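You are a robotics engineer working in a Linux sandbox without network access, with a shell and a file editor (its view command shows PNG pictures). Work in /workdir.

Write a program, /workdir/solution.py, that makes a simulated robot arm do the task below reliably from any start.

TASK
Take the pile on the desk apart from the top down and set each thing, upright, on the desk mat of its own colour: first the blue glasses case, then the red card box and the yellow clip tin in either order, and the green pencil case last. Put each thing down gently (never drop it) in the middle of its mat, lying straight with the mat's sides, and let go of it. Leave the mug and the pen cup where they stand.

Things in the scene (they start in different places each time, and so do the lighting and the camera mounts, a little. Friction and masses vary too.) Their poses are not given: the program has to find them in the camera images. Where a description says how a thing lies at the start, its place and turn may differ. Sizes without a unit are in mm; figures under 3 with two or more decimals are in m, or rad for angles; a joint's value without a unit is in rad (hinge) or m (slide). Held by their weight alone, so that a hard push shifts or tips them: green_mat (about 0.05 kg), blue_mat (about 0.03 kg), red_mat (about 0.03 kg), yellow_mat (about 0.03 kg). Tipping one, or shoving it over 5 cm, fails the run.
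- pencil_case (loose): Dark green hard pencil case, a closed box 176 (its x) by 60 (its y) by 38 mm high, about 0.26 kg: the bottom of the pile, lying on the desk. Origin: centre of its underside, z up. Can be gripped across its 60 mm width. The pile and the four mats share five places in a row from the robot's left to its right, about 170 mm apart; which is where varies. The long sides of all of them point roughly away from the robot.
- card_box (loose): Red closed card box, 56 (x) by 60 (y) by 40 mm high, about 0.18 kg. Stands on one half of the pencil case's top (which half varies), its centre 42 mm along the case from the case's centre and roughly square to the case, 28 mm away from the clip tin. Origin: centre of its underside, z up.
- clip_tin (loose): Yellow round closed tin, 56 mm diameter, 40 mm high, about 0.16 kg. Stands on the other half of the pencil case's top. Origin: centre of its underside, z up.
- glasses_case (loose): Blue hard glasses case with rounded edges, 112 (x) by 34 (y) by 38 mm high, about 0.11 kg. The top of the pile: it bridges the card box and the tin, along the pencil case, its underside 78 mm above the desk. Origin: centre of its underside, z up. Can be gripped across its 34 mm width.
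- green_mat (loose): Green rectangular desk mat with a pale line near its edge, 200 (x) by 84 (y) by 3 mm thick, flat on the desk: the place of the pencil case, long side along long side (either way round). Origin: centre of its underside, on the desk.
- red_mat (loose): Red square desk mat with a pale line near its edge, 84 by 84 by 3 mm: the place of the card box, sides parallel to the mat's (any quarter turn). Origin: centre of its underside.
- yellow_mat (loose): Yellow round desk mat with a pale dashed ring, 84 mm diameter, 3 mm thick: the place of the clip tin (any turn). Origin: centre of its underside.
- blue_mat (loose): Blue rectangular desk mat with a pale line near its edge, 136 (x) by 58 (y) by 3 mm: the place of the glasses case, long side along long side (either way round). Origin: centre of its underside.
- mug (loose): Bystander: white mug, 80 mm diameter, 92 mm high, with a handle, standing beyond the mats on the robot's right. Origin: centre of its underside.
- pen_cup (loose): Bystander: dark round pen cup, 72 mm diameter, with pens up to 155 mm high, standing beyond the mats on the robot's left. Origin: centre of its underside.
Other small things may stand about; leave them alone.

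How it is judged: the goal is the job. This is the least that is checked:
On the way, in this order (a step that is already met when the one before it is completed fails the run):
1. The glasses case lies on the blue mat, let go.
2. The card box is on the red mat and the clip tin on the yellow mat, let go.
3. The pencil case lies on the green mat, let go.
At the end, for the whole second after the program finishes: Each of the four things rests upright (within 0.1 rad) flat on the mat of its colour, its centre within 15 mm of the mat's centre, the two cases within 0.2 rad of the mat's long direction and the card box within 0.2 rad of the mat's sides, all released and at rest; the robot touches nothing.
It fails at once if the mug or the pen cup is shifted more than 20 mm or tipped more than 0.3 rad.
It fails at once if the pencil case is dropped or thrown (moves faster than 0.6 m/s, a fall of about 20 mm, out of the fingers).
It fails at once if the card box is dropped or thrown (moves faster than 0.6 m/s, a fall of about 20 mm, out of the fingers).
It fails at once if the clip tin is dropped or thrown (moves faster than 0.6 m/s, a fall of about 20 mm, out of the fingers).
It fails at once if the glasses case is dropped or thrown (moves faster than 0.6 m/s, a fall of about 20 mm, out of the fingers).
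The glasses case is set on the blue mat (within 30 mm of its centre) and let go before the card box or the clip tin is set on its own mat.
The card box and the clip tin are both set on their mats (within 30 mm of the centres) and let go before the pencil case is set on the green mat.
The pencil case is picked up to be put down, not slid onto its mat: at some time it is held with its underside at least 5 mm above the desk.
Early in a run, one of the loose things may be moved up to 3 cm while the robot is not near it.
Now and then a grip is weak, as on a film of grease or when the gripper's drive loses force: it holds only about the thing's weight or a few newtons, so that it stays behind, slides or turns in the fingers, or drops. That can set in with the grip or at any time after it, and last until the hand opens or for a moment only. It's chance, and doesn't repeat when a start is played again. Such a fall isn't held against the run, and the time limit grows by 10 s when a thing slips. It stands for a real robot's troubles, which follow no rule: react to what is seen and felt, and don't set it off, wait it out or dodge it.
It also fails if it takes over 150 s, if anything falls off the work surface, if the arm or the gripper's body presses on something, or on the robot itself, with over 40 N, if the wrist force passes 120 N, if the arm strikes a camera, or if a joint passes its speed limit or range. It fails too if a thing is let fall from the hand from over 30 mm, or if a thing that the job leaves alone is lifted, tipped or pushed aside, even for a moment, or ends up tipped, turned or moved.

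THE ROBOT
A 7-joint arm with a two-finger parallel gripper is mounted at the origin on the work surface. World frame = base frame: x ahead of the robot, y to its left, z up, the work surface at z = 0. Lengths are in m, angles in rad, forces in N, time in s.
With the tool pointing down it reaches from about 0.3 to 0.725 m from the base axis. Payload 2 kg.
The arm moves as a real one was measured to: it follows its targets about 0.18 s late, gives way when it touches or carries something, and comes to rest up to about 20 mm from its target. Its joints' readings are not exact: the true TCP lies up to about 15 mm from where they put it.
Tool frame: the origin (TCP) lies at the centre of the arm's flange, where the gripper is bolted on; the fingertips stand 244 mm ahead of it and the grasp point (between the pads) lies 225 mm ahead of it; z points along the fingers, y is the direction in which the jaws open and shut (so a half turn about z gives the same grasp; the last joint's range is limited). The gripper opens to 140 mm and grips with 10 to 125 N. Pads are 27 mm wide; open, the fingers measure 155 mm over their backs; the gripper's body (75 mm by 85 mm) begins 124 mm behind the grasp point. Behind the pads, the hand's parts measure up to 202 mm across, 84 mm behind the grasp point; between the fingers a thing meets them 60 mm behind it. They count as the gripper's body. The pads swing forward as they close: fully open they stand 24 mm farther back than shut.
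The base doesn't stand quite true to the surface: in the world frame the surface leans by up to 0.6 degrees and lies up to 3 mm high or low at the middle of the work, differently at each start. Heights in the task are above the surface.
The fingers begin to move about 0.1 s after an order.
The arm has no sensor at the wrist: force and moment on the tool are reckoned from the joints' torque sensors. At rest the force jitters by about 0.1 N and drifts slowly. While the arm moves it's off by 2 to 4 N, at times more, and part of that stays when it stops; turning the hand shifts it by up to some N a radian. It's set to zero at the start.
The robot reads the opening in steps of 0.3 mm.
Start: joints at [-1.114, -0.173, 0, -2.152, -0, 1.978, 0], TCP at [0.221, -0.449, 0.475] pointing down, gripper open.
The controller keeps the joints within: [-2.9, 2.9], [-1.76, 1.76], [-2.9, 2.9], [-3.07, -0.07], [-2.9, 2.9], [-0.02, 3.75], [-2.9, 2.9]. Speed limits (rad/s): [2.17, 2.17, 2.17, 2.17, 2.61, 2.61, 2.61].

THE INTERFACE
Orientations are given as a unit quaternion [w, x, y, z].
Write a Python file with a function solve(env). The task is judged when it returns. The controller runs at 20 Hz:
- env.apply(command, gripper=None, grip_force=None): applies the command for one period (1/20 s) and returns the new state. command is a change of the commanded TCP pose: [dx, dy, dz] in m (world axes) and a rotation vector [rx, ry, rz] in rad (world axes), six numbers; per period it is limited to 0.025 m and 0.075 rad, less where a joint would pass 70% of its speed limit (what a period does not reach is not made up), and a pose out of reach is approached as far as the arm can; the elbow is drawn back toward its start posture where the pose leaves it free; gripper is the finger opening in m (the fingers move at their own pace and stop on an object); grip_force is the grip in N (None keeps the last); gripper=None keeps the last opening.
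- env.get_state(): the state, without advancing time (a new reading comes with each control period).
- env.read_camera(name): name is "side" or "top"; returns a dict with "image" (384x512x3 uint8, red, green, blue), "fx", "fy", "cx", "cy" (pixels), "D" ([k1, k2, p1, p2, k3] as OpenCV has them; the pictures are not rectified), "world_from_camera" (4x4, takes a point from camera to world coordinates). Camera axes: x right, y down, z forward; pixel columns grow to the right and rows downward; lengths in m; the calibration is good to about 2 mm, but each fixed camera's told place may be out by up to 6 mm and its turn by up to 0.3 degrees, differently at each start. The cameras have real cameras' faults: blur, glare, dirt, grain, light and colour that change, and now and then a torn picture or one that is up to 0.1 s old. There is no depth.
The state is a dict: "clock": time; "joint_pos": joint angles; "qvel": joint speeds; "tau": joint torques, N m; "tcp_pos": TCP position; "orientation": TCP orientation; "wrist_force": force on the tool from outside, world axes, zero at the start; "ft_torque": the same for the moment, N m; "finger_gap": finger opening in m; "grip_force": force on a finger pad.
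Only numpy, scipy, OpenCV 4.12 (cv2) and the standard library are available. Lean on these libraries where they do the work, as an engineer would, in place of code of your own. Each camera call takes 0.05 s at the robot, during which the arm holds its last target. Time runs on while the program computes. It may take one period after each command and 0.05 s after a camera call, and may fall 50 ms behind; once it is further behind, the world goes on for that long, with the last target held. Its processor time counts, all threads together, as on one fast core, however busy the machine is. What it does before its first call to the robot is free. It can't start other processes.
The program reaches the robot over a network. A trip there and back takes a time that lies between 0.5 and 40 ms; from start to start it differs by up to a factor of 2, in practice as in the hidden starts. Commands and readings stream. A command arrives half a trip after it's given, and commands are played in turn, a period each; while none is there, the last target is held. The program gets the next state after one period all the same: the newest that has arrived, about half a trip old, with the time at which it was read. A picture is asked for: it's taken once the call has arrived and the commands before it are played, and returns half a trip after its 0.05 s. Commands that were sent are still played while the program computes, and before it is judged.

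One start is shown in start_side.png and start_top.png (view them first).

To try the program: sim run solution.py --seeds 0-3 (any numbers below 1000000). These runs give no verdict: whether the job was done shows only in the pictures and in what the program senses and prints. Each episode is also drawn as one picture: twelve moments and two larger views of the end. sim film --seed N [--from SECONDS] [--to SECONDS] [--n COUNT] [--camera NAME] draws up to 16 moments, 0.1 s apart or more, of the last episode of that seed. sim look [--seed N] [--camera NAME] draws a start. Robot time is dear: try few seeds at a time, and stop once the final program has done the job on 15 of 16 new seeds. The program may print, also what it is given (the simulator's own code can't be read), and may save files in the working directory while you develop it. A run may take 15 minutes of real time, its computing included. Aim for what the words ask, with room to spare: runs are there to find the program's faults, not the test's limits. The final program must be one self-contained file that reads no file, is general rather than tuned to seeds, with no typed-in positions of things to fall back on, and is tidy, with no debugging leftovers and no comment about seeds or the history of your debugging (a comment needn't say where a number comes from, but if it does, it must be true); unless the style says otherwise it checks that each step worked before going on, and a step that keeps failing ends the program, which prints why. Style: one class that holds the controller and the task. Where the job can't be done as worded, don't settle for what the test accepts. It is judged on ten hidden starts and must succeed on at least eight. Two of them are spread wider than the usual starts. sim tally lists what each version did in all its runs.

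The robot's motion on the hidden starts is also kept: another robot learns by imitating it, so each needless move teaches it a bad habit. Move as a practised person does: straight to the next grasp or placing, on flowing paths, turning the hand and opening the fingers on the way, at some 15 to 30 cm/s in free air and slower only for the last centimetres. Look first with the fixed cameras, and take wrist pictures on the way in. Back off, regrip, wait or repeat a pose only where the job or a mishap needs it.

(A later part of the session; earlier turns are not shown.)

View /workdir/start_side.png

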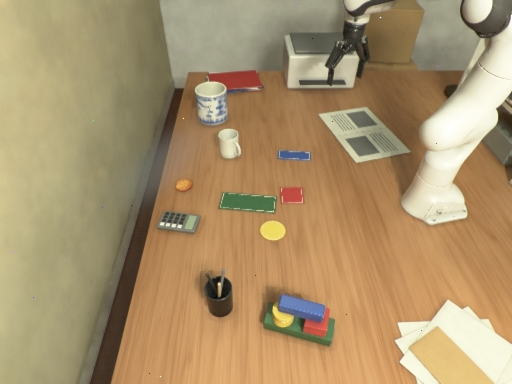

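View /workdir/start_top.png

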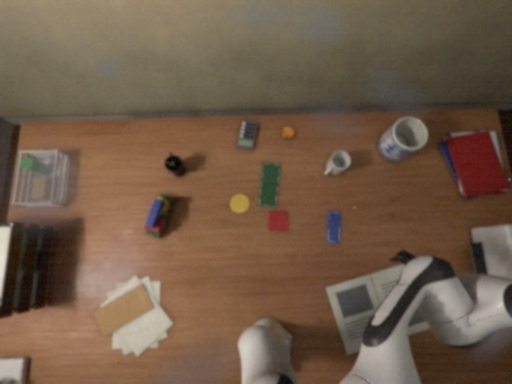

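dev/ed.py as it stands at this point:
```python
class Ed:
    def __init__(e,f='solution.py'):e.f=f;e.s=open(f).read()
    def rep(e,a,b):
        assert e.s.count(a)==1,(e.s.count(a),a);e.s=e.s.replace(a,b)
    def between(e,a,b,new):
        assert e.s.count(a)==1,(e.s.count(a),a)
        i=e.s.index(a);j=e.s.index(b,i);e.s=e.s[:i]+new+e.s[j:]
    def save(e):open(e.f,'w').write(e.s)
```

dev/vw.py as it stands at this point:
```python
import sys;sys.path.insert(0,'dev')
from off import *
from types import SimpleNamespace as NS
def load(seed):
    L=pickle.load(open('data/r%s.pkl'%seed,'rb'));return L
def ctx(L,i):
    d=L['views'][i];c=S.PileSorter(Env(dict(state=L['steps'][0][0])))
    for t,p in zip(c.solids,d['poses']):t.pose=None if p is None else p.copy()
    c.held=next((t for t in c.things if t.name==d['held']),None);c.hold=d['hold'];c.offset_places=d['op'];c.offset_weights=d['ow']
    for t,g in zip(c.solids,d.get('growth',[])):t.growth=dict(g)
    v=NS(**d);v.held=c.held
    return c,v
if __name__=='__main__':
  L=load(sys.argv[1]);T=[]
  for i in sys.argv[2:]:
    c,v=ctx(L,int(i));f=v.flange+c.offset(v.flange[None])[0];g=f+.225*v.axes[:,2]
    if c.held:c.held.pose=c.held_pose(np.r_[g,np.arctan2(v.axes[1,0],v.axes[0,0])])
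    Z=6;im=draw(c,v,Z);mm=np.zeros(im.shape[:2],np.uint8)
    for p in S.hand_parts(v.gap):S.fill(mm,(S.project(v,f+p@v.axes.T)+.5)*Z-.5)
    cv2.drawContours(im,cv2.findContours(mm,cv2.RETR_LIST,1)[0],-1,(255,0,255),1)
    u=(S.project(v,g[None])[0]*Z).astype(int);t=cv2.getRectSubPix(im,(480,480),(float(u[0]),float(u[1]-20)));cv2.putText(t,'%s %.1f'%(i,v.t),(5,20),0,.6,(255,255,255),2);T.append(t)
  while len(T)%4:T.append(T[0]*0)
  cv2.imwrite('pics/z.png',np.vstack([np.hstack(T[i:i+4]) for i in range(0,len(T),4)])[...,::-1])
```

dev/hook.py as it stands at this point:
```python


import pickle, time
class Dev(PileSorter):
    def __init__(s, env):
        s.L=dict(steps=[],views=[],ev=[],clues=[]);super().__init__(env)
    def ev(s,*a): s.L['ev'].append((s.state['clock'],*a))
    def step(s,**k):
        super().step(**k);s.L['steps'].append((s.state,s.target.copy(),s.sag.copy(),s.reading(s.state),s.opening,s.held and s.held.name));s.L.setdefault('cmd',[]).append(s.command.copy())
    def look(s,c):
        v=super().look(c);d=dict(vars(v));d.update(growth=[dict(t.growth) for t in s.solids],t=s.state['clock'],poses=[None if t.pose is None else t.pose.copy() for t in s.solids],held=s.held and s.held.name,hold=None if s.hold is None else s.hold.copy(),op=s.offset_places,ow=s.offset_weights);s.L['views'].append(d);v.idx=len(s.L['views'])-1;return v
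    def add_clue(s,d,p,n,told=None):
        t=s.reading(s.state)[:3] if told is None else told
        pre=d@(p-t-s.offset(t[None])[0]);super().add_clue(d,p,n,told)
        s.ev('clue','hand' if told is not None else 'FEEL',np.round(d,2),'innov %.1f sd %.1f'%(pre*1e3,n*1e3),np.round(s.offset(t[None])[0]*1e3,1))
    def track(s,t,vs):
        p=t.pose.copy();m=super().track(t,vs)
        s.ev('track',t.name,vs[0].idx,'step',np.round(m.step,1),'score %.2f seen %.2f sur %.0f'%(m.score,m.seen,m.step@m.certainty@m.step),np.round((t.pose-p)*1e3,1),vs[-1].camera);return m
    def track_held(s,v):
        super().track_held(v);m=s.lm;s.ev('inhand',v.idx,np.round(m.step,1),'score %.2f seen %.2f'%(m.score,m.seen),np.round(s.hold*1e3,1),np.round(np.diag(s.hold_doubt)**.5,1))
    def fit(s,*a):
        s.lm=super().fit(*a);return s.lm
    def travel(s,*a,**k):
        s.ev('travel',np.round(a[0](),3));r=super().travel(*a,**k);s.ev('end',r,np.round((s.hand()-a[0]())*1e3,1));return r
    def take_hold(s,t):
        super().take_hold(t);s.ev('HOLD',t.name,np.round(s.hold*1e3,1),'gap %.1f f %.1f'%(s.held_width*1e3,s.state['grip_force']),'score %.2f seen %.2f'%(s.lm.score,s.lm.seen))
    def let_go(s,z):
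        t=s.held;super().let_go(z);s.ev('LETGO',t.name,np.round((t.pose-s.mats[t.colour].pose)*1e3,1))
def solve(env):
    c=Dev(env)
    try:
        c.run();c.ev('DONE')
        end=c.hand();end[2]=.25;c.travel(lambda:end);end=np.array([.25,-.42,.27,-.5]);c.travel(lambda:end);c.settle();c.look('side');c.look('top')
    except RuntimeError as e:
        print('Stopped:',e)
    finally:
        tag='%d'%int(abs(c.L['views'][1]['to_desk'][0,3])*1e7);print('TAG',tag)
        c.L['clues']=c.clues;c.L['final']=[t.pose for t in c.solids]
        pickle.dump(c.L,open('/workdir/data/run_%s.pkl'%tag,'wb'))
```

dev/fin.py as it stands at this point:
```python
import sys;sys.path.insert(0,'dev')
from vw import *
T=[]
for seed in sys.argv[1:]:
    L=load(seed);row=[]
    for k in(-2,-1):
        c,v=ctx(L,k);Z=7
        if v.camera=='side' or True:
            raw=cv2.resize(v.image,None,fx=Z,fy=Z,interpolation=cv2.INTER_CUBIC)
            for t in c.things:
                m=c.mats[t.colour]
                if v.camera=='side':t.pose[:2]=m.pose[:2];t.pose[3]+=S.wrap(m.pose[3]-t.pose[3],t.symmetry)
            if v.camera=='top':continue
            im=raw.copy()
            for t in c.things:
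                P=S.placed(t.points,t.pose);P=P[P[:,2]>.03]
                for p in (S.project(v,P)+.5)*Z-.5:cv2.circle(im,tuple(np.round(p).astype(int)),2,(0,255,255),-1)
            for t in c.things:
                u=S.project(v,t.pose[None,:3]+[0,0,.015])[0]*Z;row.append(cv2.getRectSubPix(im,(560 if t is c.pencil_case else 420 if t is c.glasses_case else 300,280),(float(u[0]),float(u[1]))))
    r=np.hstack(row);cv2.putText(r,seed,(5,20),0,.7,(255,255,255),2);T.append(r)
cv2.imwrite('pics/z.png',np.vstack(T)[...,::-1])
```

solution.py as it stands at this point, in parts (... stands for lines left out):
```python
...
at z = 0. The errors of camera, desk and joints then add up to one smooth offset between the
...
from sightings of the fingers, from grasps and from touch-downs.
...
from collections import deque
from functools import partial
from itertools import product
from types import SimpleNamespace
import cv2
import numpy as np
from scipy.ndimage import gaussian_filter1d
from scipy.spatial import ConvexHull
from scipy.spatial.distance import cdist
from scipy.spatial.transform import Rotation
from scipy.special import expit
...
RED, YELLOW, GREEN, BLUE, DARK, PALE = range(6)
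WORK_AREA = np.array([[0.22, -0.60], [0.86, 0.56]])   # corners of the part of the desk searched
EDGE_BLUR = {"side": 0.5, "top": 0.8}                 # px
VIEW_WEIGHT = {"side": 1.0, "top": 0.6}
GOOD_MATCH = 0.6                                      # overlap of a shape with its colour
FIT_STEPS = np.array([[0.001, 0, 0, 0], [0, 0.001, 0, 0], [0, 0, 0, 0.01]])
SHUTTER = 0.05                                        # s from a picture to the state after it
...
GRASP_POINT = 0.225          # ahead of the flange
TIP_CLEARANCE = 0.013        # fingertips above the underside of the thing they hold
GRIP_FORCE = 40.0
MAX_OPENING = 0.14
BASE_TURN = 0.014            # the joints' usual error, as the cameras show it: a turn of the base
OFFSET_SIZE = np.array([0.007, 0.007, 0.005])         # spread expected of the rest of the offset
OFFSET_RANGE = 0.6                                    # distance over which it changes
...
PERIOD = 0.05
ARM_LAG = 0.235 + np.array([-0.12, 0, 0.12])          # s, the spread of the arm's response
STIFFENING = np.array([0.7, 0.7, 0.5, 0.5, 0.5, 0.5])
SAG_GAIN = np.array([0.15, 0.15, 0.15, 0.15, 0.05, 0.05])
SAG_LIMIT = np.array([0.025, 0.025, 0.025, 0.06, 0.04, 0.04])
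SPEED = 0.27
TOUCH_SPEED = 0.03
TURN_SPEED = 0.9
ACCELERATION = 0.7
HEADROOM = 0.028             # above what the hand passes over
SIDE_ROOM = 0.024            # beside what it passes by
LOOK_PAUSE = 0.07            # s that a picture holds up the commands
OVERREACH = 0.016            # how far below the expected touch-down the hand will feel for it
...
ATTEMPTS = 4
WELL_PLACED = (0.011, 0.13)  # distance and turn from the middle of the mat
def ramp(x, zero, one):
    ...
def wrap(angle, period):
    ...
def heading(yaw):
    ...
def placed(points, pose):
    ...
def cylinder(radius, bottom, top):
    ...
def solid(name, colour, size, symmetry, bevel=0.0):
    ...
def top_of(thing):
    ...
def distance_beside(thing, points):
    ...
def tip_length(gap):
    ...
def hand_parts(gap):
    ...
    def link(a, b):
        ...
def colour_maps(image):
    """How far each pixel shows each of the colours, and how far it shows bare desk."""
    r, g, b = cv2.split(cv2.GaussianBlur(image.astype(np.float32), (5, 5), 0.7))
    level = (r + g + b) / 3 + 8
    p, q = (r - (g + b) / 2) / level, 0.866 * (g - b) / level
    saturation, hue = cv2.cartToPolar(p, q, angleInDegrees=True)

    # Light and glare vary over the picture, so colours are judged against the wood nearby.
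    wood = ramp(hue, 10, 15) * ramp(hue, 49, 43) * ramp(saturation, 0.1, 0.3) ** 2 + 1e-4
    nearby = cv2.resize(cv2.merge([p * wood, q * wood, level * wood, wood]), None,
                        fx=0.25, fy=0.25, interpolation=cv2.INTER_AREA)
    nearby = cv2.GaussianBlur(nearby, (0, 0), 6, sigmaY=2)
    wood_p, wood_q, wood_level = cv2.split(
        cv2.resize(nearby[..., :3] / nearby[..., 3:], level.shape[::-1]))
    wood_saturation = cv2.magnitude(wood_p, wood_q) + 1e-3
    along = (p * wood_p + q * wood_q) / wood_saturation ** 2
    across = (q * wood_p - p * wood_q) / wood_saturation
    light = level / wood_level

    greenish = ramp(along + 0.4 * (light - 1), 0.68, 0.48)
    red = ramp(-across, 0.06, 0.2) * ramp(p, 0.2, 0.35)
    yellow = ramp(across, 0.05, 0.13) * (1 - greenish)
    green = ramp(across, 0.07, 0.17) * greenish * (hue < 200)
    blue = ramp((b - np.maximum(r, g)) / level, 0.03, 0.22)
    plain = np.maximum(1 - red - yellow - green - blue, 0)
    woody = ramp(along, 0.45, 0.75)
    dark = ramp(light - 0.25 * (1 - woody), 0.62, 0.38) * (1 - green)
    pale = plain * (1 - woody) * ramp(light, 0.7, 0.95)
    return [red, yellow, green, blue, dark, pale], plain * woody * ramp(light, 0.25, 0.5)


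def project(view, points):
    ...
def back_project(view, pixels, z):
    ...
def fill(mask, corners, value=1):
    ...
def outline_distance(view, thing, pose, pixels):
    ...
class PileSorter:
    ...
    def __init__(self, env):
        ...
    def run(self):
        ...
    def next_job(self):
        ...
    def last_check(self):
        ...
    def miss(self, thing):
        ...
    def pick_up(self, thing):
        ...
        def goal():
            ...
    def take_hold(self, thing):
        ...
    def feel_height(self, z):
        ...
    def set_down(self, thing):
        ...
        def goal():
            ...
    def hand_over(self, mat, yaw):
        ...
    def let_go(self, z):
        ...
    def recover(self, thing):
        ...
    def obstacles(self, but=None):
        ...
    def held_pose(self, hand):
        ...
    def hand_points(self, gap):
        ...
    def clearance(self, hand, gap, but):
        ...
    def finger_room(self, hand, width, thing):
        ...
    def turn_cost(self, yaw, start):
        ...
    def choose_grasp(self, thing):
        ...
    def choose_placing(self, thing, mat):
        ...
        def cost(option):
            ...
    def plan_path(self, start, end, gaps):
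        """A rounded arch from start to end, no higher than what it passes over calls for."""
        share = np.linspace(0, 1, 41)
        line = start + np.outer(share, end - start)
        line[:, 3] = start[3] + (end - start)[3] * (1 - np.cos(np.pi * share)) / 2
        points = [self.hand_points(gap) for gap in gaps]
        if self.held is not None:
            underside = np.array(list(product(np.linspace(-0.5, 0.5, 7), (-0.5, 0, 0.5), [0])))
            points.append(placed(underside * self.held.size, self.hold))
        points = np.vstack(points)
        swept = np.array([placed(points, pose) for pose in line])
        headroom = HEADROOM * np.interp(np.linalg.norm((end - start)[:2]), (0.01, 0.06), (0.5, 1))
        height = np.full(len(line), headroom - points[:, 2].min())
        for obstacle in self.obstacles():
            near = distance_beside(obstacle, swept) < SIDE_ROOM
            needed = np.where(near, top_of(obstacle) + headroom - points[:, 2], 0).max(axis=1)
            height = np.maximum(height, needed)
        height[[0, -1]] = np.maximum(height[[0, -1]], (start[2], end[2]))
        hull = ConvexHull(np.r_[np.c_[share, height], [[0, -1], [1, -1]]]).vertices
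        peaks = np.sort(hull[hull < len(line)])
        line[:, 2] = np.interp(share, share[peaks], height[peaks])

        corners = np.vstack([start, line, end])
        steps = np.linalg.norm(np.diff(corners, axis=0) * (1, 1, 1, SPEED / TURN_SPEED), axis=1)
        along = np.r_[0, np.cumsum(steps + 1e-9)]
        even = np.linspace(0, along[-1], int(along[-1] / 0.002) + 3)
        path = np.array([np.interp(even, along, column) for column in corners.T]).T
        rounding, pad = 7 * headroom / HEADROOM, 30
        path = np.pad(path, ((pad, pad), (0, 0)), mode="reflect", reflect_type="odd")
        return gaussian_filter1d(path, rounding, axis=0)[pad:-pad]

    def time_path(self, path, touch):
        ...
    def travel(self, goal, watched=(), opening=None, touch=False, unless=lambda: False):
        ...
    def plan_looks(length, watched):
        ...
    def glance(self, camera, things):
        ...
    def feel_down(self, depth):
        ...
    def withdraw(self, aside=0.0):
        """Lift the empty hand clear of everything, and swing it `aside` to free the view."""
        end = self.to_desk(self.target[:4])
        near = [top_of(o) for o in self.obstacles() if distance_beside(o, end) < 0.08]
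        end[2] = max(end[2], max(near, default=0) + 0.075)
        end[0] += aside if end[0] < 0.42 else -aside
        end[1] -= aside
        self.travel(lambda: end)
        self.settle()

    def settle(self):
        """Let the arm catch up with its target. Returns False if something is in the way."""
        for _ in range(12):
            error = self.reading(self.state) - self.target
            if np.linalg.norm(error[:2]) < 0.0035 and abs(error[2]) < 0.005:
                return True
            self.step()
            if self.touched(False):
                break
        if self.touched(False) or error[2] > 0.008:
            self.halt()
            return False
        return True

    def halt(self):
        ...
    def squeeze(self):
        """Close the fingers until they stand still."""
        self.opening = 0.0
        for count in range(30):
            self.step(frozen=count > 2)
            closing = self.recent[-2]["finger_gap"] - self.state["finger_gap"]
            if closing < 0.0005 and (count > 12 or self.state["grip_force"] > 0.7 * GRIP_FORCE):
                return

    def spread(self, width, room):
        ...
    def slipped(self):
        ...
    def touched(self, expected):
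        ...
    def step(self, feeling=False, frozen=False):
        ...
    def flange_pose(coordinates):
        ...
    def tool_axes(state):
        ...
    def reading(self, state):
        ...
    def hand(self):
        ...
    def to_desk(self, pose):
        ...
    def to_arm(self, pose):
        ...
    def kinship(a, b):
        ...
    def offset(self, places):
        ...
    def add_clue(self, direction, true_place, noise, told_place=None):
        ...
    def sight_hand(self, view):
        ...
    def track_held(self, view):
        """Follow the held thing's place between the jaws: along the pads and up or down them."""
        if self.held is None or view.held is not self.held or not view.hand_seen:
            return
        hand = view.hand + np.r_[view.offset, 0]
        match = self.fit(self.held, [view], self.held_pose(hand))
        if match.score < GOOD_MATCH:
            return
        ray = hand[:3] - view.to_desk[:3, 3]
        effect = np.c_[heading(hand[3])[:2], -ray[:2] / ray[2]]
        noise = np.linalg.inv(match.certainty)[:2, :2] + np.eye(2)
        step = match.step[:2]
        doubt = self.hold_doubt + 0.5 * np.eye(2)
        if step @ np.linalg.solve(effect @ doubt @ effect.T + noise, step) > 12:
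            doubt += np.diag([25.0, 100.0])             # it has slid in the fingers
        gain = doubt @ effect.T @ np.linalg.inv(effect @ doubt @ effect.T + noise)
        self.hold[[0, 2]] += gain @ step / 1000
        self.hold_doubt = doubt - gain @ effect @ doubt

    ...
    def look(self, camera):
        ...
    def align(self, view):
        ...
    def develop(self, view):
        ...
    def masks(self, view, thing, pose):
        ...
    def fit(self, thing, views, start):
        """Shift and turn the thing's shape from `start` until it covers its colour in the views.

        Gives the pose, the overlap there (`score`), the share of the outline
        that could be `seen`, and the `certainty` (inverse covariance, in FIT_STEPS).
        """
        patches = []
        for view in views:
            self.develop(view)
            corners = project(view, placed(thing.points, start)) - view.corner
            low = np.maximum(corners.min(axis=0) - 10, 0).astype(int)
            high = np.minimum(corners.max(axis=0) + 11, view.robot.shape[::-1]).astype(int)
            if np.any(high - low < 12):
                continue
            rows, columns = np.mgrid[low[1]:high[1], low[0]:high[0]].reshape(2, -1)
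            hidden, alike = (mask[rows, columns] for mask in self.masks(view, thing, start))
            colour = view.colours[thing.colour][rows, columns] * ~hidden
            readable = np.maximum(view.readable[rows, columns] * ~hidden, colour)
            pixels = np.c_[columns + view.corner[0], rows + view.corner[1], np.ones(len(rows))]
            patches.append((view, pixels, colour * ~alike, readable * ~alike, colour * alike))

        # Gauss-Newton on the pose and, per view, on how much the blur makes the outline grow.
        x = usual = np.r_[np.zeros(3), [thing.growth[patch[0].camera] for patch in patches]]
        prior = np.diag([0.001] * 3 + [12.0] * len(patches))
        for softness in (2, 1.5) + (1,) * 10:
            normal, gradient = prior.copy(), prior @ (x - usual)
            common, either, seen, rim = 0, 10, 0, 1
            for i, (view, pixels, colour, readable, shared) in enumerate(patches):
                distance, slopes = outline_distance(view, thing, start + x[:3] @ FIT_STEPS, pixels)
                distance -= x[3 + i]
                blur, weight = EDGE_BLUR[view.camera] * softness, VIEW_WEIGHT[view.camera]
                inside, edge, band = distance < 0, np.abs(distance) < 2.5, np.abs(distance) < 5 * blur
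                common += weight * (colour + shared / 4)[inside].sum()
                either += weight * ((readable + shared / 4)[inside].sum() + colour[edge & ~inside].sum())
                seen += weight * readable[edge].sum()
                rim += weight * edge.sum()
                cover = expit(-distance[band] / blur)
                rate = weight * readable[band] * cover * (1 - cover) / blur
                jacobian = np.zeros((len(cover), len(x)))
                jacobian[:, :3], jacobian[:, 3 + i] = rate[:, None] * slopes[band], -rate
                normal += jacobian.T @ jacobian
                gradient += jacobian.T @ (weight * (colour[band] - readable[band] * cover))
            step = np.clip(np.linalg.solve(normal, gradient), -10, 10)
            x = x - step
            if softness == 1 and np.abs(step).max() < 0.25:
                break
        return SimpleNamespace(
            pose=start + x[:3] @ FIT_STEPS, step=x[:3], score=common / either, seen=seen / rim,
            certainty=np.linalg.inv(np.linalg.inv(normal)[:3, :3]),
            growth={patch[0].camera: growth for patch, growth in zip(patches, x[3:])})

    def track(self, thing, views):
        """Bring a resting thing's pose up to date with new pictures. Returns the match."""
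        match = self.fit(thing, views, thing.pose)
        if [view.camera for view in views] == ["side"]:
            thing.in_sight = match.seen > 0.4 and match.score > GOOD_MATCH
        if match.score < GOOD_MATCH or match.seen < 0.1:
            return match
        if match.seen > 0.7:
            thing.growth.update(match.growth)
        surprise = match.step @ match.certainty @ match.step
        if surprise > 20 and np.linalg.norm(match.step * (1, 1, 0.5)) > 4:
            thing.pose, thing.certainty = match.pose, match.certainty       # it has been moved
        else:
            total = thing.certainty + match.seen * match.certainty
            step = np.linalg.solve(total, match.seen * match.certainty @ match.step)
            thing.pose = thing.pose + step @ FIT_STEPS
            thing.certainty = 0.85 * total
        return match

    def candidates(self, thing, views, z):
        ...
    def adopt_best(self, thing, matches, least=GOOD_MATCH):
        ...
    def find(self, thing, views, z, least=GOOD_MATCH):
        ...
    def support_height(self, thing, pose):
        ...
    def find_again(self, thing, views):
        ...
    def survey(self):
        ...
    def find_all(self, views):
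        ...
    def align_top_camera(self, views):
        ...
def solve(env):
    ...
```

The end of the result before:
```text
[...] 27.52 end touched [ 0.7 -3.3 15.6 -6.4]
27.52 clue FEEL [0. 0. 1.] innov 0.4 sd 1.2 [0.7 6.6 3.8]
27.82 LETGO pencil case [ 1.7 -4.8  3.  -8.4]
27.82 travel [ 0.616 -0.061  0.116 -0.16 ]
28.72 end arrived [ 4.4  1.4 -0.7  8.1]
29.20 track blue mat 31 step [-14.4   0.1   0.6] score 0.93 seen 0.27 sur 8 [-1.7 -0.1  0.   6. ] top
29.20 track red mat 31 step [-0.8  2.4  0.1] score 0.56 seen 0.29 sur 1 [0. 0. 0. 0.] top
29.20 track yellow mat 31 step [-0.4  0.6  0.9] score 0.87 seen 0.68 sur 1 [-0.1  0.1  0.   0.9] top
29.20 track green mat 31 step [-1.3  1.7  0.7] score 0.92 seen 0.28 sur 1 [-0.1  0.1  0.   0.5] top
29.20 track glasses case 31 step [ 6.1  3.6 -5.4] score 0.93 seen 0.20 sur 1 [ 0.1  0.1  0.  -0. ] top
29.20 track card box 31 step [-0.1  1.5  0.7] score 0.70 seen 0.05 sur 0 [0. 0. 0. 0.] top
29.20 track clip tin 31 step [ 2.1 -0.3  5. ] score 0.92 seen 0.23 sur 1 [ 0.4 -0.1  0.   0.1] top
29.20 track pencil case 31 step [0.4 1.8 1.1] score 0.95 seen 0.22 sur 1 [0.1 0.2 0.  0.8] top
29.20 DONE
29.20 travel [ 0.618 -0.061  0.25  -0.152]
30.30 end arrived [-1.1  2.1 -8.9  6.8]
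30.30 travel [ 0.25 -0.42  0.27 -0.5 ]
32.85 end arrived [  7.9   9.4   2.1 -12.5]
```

```bash
cd /workdir; python3 - <<'E'
import sys;sys.path.insert(0,'dev')
from ed import Ed
e=Ed()
e.rep('''    return [red, yellow, green, blue, dark, pale], plain * woody * ramp(light, 0.25, 0.5)
''','''    desk = plain * woody * ramp(light, 0.25, 0.5)

    # Where blue and wood blur into each other they look grey; such a fringe is part of each.
    fringe = (plain - desk) * cv2.dilate(ramp(blue, 0.4, 0.8), np.ones((5, 5)))
    bluish = ramp(along, 0.75, -0.25)
    return [red, yellow, green, blue + fringe * bluish, dark, pale], desk + fringe * (1 - bluish)
''')
e.rep("        for softness in (2, 1.5) + (1,) * 10:\n","        misfits = []\n        for softness in (2, 1.5) + (1,) * 10:\n")
e.rep("            common, either, seen, rim = 0, 10, 0, 1\n","            common, either, seen, rim, misfit = 0, 10, 0, 1, 0\n")
e.rep("                rim += weight * edge.sum()\n","                rim += weight * edge.sum()\n                misfit += weight * ((readable - 2 * colour) * ramp(distance, 1, -1)).sum()\n")
e.rep("            step = np.clip(np.linalg.solve(normal, gradient), -10, 10)\n","            misfits.append(misfit)\n            step = np.clip(np.linalg.solve(normal, gradient), -10, 10)\n")
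e.rep("            certainty=np.linalg.inv(np.linalg.inv(normal)[:3, :3]),\n","            gain=misfits[0] - misfits[-1], certainty=np.linalg.inv(np.linalg.inv(normal)[:3, :3]),\n")
e.rep("""        surprise = match.step @ match.certainty @ match.step
        if surprise > 20 and np""","        if match.gain > 8 and np")
e.rep("        if match.score < GOOD_MATCH:\n            return\n","        if match.score < GOOD_MATCH or match.seen < 0.3:\n            return\n")
e.rep("noise = np.linalg.inv(match.certainty)[:2, :2] + np.eye(2)","noise = np.linalg.inv(match.seen * match.certainty)[:2, :2] + np.eye(2)")
e.rep("            near = distance_beside(obstacle, swept) < SIDE_ROOM\n","""            distance, room = distance_beside(obstacle, swept), SIDE_ROOM
            if distance_beside(obstacle, line[[0, -1]]).min() > 0.01:
                # A neighbour of either end is no reason to climb unless the hand comes closer.
                room = np.clip(distance[[0, -1]].min(axis=0) - 0.003, 0.003, SIDE_ROOM)
            near = distance < room
""")
e.rep("        near = [top_of(o) for o in self.obstacles() if distance_beside(o, end) < 0.08]","        near = [top_of(t) for t in self.things if distance_beside(t, end) < 0.03]")
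e.rep("        for _ in range(12):\n            error","        for _ in range(8):\n            error")
e.rep("< 0.0035 and abs(error[2]) < 0.005","< 0.005 and abs(error[2]) < 0.008")
e.rep("error[2] > 0.008:","error[2] > 0.01:")
e.rep("frozen=count > 2","frozen=count > 3")
e.save()
e=Ed('dev/hook.py');e.rep("sur %.0f'%(m.score,m.seen,m.step@m.certainty@m.step)","gain %.0f'%(m.score,m.seen,m.gain)");e.save()
E
cat > dev/fin.py <<'E'
import sys;sys.path.insert(0,'dev')
from vw import *
T=[]
for seed in sys.argv[1:]:
    L=load(seed);row=[];n=len(L['views']);c,v=ctx(L,n-2);_,w=ctx(L,n-1);Z=6;o=[]
    for t in c.things:
        m=c.mats[t.colour];bel=(t.pose-m.pose)[:2]*1e3
        for it in range(3):
            for x,vs in((m,[v,w]),(t,[v])):x.pose=c.fit(x,vs,x.pose).pose
        o.append('%s seen %s believed %s %.2f'%(t.name[:4],(t.pose-m.pose)[:2]*1e3,bel,S.wrap((t.pose-m.pose)[3],t.symmetry)))
    print(seed,' | '.join(o))
    for t in c.things:
        m=c.mats[t.colour];u=S.project(v,m.pose[None,:3]+[0,0,.015])[0];W=76 if t is c.pencil_case else 56 if t is c.glasses_case else 42
        row.append(cv2.resize(cv2.getRectSubPix(v.image,(W,42),tuple(map(float,np.round(u)+.5))),None,fx=5,fy=5,interpolation=cv2.INTER_CUBIC))
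    for t in c.things:
        m=c.mats[t.colour];u=S.project(w,m.pose[None,:3]+[0,0,.015])[0]
        row.append(cv2.resize(cv2.getRectSubPix(w.image,(40,60),tuple(map(float,np.round(u)+.5))),(140,210),interpolation=cv2.INTER_CUBIC))
    r=np.hstack(row);cv2.putText(r,seed,(5,20),0,.7,(255,255,255),2);T.append(r)
cv2.imwrite('pics/z.png',np.vstack(T)[...,::-1])
E
cat > dev/rp.py <<'E'
import sys;sys.path.insert(0,'dev')
from vw import *
for seed in sys.argv[1:]:
  L=load(seed);c0=S.PileSorter(Env(dict(state=L['steps'][0][0])))
  vs=[ctx(L,i)[1] for i in(0,1)];c0.find_all(vs)
  for i in range(2,len(L['views'])-2):
    c,v=ctx(L,i)
    for t,t0 in zip(c.solids[:8],c0.solids):
        t.growth=t0.growth
        if t is c.held:continue
        m=c.fit(t,[v],t.pose)
        if m.score>.6 and m.seen>.1 and m.gain>5 and np.linalg.norm(m.step*(1,1,.5))>4:print(seed,i,'%.1f'%v.t,v.camera,t.name,m.step,'score %.2f seen %.2f gain %.0f'%(m.score,m.seen,m.gain))
E
python3 dev/rp.py 1 3 5 6; python3 dev/fin.py 1 3 5 6;OMP_NUM_THREADS=1 python3 dev/off.py | cut -c1-200 
```

View /workdir/pics/z.png

```text
1 5 5.2 side blue mat [ -6.8 -17.9   0.6] score 0.80 seen 0.57 gain 59
1 6 5.8 side blue mat [ -6.4 -16.   -1.8] score 0.79 seen 0.54 gain 45
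1 7 6.6 side clip tin [ 0.6 -5.   0.7] score 0.89 seen 0.99 gain 23
1 7 6.6 side blue mat [ -7.4 -13.8  -1.7] score 0.71 seen 0.36 gain 18
1 8 7.1 side clip tin [ 0.5 -4.9  2. ] score 0.89 seen 0.99 gain 23
1 8 7.1 side blue mat [ -6.6 -15.   -5.6] score 0.64 seen 0.40 gain 40
1 9 8.2 side clip tin [ 0.5 -4.9 -0.5] score 0.89 seen 0.99 gain 22
1 9 8.2 side blue mat [ -5.3 -16.    0.8] score 0.70 seen 0.29 gain 39
1 10 9.2 side clip tin [ 0.6 -4.7  0.7] score 0.88 seen 0.99 gain 21
1 10 9.2 side blue mat [ -5.6 -16.1   1.2] score 0.74 seen 0.30 gain 40
1 11 10.1 side clip tin [ 0.7 -4.7  2. ] score 0.89 seen 1.00 gain 23
1 11 10.1 side blue mat [ -2.9 -16.1  -0.8] score 0.72 seen 0.17 gain 21
1 12 10.6 side clip tin [ 0.7 -3.8  3.4] score 0.89 seen 0.93 gain 22
1 12 10.6 side blue mat [ -3.2 -16.4  -1.4] score 0.78 seen 0.20 gain 29
1 13 12.1 side glasses case [ 4.6 -8.4 -1.2] score 0.79 seen 0.29 gain 7
1 13 12.1 side clip tin [ 0.9 -2.8  6.7] score 0.89 seen 0.99 gain 20
1 13 12.1 side blue mat [ -3.2 -16.9  -2.3] score 0.74 seen 0.21 gain 32
1 14 12.9 side blue mat [ -3.3 -16.4  -1.6] score 0.77 seen 0.20 gain 28
1 15 13.7 side clip tin [ 0.5 -3.2  5. ] score 0.88 seen 1.00 gain 21
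1 16 14.2 side clip tin [ 0.5 -4.8 -2.1] score 0.89 seen 1.00 gain 21
1 16 14.2 side blue mat [ -4.8 -15.7   1.8] score 0.77 seen 0.30 gain 37
1 17 15.3 side clip tin [ 0.6 -4.7 -0.8] score 0.89 seen 1.00 gain 20
1 17 15.3 side blue mat [ -4.9 -15.4   1.5] score 0.77 seen 0.30 gain 37
1 18 16.1 side clip tin [ 0.6 -4.8 -2.7] score 0.89 seen 1.00 gain 20
1 18 16.1 side blue mat [ -5.  -15.4   1.5] score 0.77 seen 0.30 gain 37
1 19 16.9 side blue mat [ -7.4 -15.9  -1.7] score 0.77 seen 0.14 gain 29
1 23 19.8 side blue mat [ -7.6 -15.   -3.2] score 0.81 seen 0.18 gain 35
1 24 21.0 side blue mat [ -4.7 -15.9   2. ] score 0.78 seen 0.30 gain 37
1 25 22.2 side blue mat [ -7.7 -15.8  -1.6] score 0.79 seen 0.15 gain 31
1 33 29.1 top glasses case [ -8.1 -13.3  -6. ] score 0.71 seen 0.35 gain 16
1 33 29.1 top blue mat [ -5.9 -14.2  -4.6] score 0.72 seen 0.57 gain 47
3 6 6.2 side blue mat [-20.6  -0.4   4.6] score 0.70 seen 0.44 gain 29
3 7 7.0 side blue mat [-17.2   1.4  -0.5] score 0.78 seen 0.43 gain 34
3 8 7.5 side blue mat [-13.9  -1.2   3. ] score 0.66 seen 0.26 gain 15
3 9 8.6 side blue mat [-14.4   1.5   1.8] score 0.64 seen 0.42 gain 20
3 10 10.5 side blue mat [-11.5   1.2  -7.6] score 0.60 seen 0.19 gain 12
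3 11 11.3 side blue mat [-12.3   0.4  -7.1] score 0.61 seen 0.15 gain 13
3 12 11.9 side blue mat [-12.1  -0.3  -6.4] score 0.62 seen 0.14 gain 13
3 13 12.9 side blue mat [-11.8   0.1  -6.2] score 0.62 seen 0.16 gain 13
3 15 14.9 side glasses case [ 9.6  3.2 -7.3] score 0.83 seen 0.33 gain 9
3 15 14.9 side blue mat [-13.5  -0.4  -1.6] score 0.69 seen 0.36 gain 8
3 16 15.4 side glasses case [ 6.2  3.1 -5.2] score 0.81 seen 0.45 gain 7
3 16 15.4 side blue mat [-13.7  -0.1  -1.1] score 0.68 seen 0.39 gain 20
3 17 16.3 side glasses case [ 6.2  3.  -5.2] score 0.81 seen 0.45 gain 7
3 17 16.3 side blue mat [-14.4   0.4   0.8] score 0.68 seen 0.40 gain 20
3 18 17.9 side glasses case [ 6.2  3.1 -5.3] score 0.81 seen 0.45 gain 7
3 18 17.9 side blue mat [-13.7  -0.2  -1.3] score 0.68 seen 0.40 gain 20
3 23 21.4 side blue mat [-11.5  -0.9  -3.7] score 0.65 seen 0.20 gain 13
3 24 22.5 side glasses case [ 6.3  2.9 -5.7] score 0.80 seen 0.44 gain 7
3 24 22.5 side blue mat [-14.3   0.3   1.3] score 0.68 seen 0.41 gain 20
3 25 23.6 side blue mat [-11.7  -0.1  -5.1] score 0.65 seen 0.18 gain 12
3 30 27.6 side glasses case [9.8 6.5 0.5] score 0.75 seen 0.28 gain 10
3 30 27.6 side blue mat [-13.5  -0.4  -1.1] score 0.67 seen 0.37 gain 15
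3 31 29.1 side glasses case [ 6.3  3.2 -6.9] score 0.81 seen 0.45 gain 7
3 31 29.1 side blue mat [-13.6  -0.1  -0.9] score 0.68 seen 0.40 gain 20
3 32 29.2 top glasses case [-27.5   4.5  -4.4] score 0.74 seen 0.23 gain 11
3 32 29.2 top blue mat [-15.5   1.5   1.2] score 0.81 seen 0.55 gain 30
5 4 3.0 side red mat [ 19.2 -14.1   0.6] score 0.79 seen 0.95 gain 164
5 5 4.5 side red mat [ 19.1 -14.    0.6] score 0.79 seen 0.95 gain 164
5 6 5.4 side red mat [ 19.2 -13.9   0.8] score 0.78 seen 0.96 gain 163
5 7 6.2 side red mat [ 19.  -12.9   2.3] score 0.77 seen 0.97 gain 156
5 9 7.6 side red mat [ 16.4 -14.6   4.4] score 0.76 seen 0.51 gain 78
5 10 8.8 side glasses case [-0.6 -3.5 -4.3] score 0.84 seen 0.37 gain 9
5 10 8.8 side red mat [ 19.  -13.8   4.2] score 0.68 seen 0.78 gain 133
5 33 30.1 top glasses case [  6.8  10.3 -15.3] score 0.72 seen 0.24 gain 9
6 6 4.9 side blue mat [-17.2  -9.1   0.3] score 0.84 seen 0.96 gain 96
6 8 6.5 side pencil case [-1.2 -4.2 -0.1] score 0.81 seen 0.41 gain 10
6 13 11.0 side pencil case [-4.1  0.  -5. ] score 0.85 seen 0.40 gain 7
6 14 11.5 side pencil case [-4.1  0.6 -5.4] score 0.80 seen 0.33 gain 6
6 15 12.5 side pencil case [-7.7  3.9 -9.8] score 0.76 seen 0.21 gain 10
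6 16 13.5 side pencil case [-5.8  2.4 -8.2] score 0.78 seen 0.27 gain 8
6 17 14.3 side clip tin [ 1.4 -5.7 -0.3] score 0.82 seen 0.48 gain 5
6 21 17.5 side pencil case [ 5.4  4.  -2.8] score 0.94 seen 0.48 gain 15
1 glas seen [ 7.8 14.2] believed [-0.4 -0.3] 0.05 | card seen [ 1.  -1.5] believed [-1.1  1.1] -0.02 | clip seen [1.8 1.5] believed [-0.9 -2. ] 0.00 | penc seen [4.3 2.8] believed [ 4.1 -0.4] -0.00
3 glas seen [19.2  0.5] believed [ 0.5 -0.3] -0.11 | card seen [ 0.1 -8.6] believed [ 0.3 -5.6] 0.03 | clip seen [7.1 0.6] believed [5.1 1.6] 0.00 | penc seen [ 4.3 -5.5] believed [ 1.8 -4.6] -0.01
5 glas seen [-1.1  1.1] believed [-1.   4.6] -0.03 | card seen [ 1.8 -2.8] believed [ 0.9 -0.2] -0.07 | clip seen [-1.6  6.4] believed [-1.2  4.1] 0.00 | penc seen [-0.3  1.6] believed [-1.8  1.7] 0.01
6 glas seen [3.9 1.9] believed [2.2 4.2] -0.01 | card seen [2.3 2.3] believed [0.2 4.6] -0.02 | clip seen [2.9 3.9] believed [1.3 3.9] 0.00 | penc seen [ 6.7 -4.1] believed [ 3.6 -1.4] -0.01
000 0.88s  1, 1(87/80) -1,-1(88/65)  2,-2(86/57)  5, 3(93/68) -1,-0(87/86)  0,-0(79/79) -0,-0(83/86) -2, 1(98/89) -4,-5(87/88) -2,-0(67/72) rep 0.1 0.00
001 0.77s -1,-1(86/77)  2, 1(88/47)  3, 2(84/60)  1, 3(86/62)  0, 0(81/85)  0,-1(76/77) -0, 0(89/86)  0, 1(97/95)  2,-12(80/83)  1,-0(64/76) rep 0.1 0.00
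002 0.80s -1, 0(88/78)  0, 2(91/58)  7, 3(89/31) -2,-1(94/59) -0, 0(88/84) -0, 1(80/81)  2,-1(89/81)  1, 0(97/95) -4,-0(96/88)  1, 3(76/72) rep 0.5 0.01
003 0.72s -0,-1(88/78) -2, 3(91/59) -9, 9(92/49)  3, 0(95/47) -0, 0(77/86)  0, 1(79/79)  0, 1(95/85) -0,-1(95/95) -1,-5(90/86)  2, 5(71/75) rep 0.1 0.01
004 0.75s -1,-1(88/76) -1, 3(92/66) -3,19(82/62) -1,-6(73/46)  1, 1(87/84)  0, 0(81/80)  0,-0(85/84) -0,-0(95/94) -4,-3(93/85)  3,-3(61/77) rep 1.7 0.01
005 0.71s  1, 1(85/82) -1,-3(89/65) -1,-3(87/60)  6, 5(92/68) -0,-0(89/87) -1,-2(81/78)  0, 1(86/83)  0, 1(98/97) -5,-4(95/86) 12,10(71/79) rep 0.4 0.01
006 0.79s -2,-1(83/79) -0, 2(87/62) -5,-4(84/50) -5, 2(88/43)  2, 1(84/84)  0,-0(84/80)  1, 1(86/81) -0,-0(97/94) -0,-5(84/89)  1, 0(66/81) rep 0.5 0.00
007 0.74s -2, 1(87/76) -2,-1(88/56) -5, 3(90/27)  3, 2(93/54) -0, 0(86/85)  1,-0(79/78) -0, 0(95/86)  1,-1(97/94) -3,-2(91/86)  4,-2(75/77) rep 0.3 0.01
008 0.79s -0, 0(85/80)  0,-0(90/75)  9,-7(85/55)  5, 7(93/53) -0, 0(86/85) -0,-1(79/81)  0, 1(95/82)  0, 0(98/95) -0,-3(89/88)  1, 4(78/78) rep 0.3 0.02
009 0.72s -2,-0(87/75)  1,-2(91/47)  7,-1(91/44)  2, 4(94/59)  1,-1(89/86)  0, 1(80/76)  0, 0(83/86)  0, 1(98/94) -2,-13(81/84)  0, 2(82/71) rep 0.2 0.01
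010 0.68s -3,-2(88/79) -3,-1(89/55) -4,10(90/49)  1,-1(95/51)  1,-0(88/84) -0, 0(77/78)  2, 1(95/85)  1, 1(97/96) -1,-3(87/87)  5, 1(77/78) rep 0.4 0.01
011 0.76s  3,-0(88/79)  6, 4(87/ 0)  9, 9(84/ 3) -5, 0(90/34)  1,-1(83/88) -0, 2(79/74) -0, 1(91/84) -2,-1(97/96)  4,-13(82/86) -1, 4(77/77) rep 1.7 0.02
012 0.64s -5,-2(88/77) -1,-2(91/67) -4, 5(86/11) -1, 1(93/17)  1, 0(91/85)  3, 1(81/77)  1, 0(88/85)  0,-0(96/96) -1,-3(95/85)  5, 3(83/76) rep 0.8 0.01
013 0.75s -0, 0(85/80)  3, 1(84/59)  2,-7(85/61)  5, 6(90/60)  1,-1(84/84) -1, 1(77/75)  0, 0(93/77)  0,-1(98/97) -1,-0(90/84)  7, 7(74/82) rep 0.3 0.01
014 0.73s -4,-1(90/75) -3, 2(88/51)  4, 1(89/18)  3, 5(93/50)  3,-0(88/86) -3, 1(79/81)  0, 0(92/83)  1,-0(96/94)  2,-1(95/85)  6, 5(75/83) rep 0.2 0.00
015 0.80s -3,-1(85/76) -1,-3(88/52)  0, 2(65/57)  1, 4(84/55)  0,-0(89/84)  0, 3(69/79) -0, 0(95/85)  0,-0(96/95)  2,-5(82/80)  3, 2(81/79) rep 0.1 0.00
016 0.64s -3,-0(87/71)  2,-1(89/42)  3, 1(89/47) -3, 1(88/58)  0,-0(86/83) -0, 0(77/80)  1,-0(95/86)  1,-0(96/95)  1,-10(84/78)  6,13(56/74) rep 0.4 0.01
017 0.84s -1,-0(88/76)  1, 0(90/59)  2, 5(86/ 1)  3, 4(94/59)  0,-0(89/85)  0, 0(79/78)  0, 0(81/84)  1,-1(96/96)  3,-2(95/88)  7, 1(78/77) rep 1.3 0.02
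data/s018.pkl the card box cannot be found
019 0.75s -0, 1(86/78) -0, 1(88/67) -7,-6(83/58)  3, 4(93/53)  0,-1(83/84) -1, 1(80/80)  0,-1(94/81)  1,-1(96/95) -3,-2(95/85)  0,-1(74/79) rep 0.1 0.00
020 0.72s -2, 0(87/78)  1, 0(88/55) -9, 2(86/17)  4, 4(94/47)  0,-0(89/85)  1, 0(75/78)  0, 0(85/85)  0,-0(97/96) -3,-5(88/87)  2, 5(72/77) rep 0.4 0.00
021 0.89s -4,-0(86/74) -2,-0(90/55) -5,10(88/45)  3,-0(94/49)  3, 0(83/83)  1,-3(59/79) -0, 0(82/84)  0, 0(96/95) -1,-2(87/87)  2,-1(79/79) rep 1.6 0.02
022 0.72s -1, 1(87/73)  4, 1(91/51)  5, 2(88/59) -0, 3(93/57)  1, 0(83/85)  1,-1(76/80)  0, 0(94/86) -0,-0(97/95) -3,-1(93/88)  2, 1(72/81) rep 0.2 0.01
023 0.65s -1,-2(91/77)  2, 1(91/59)  6,11(85/59)  2,-7(93/54) -0, 0(82/84) -0,-1(80/80)  0, 1(87/81)  0, 1(98/92) -1,-9(85/89)  2, 1(77/76) rep 0.2 0.00
```

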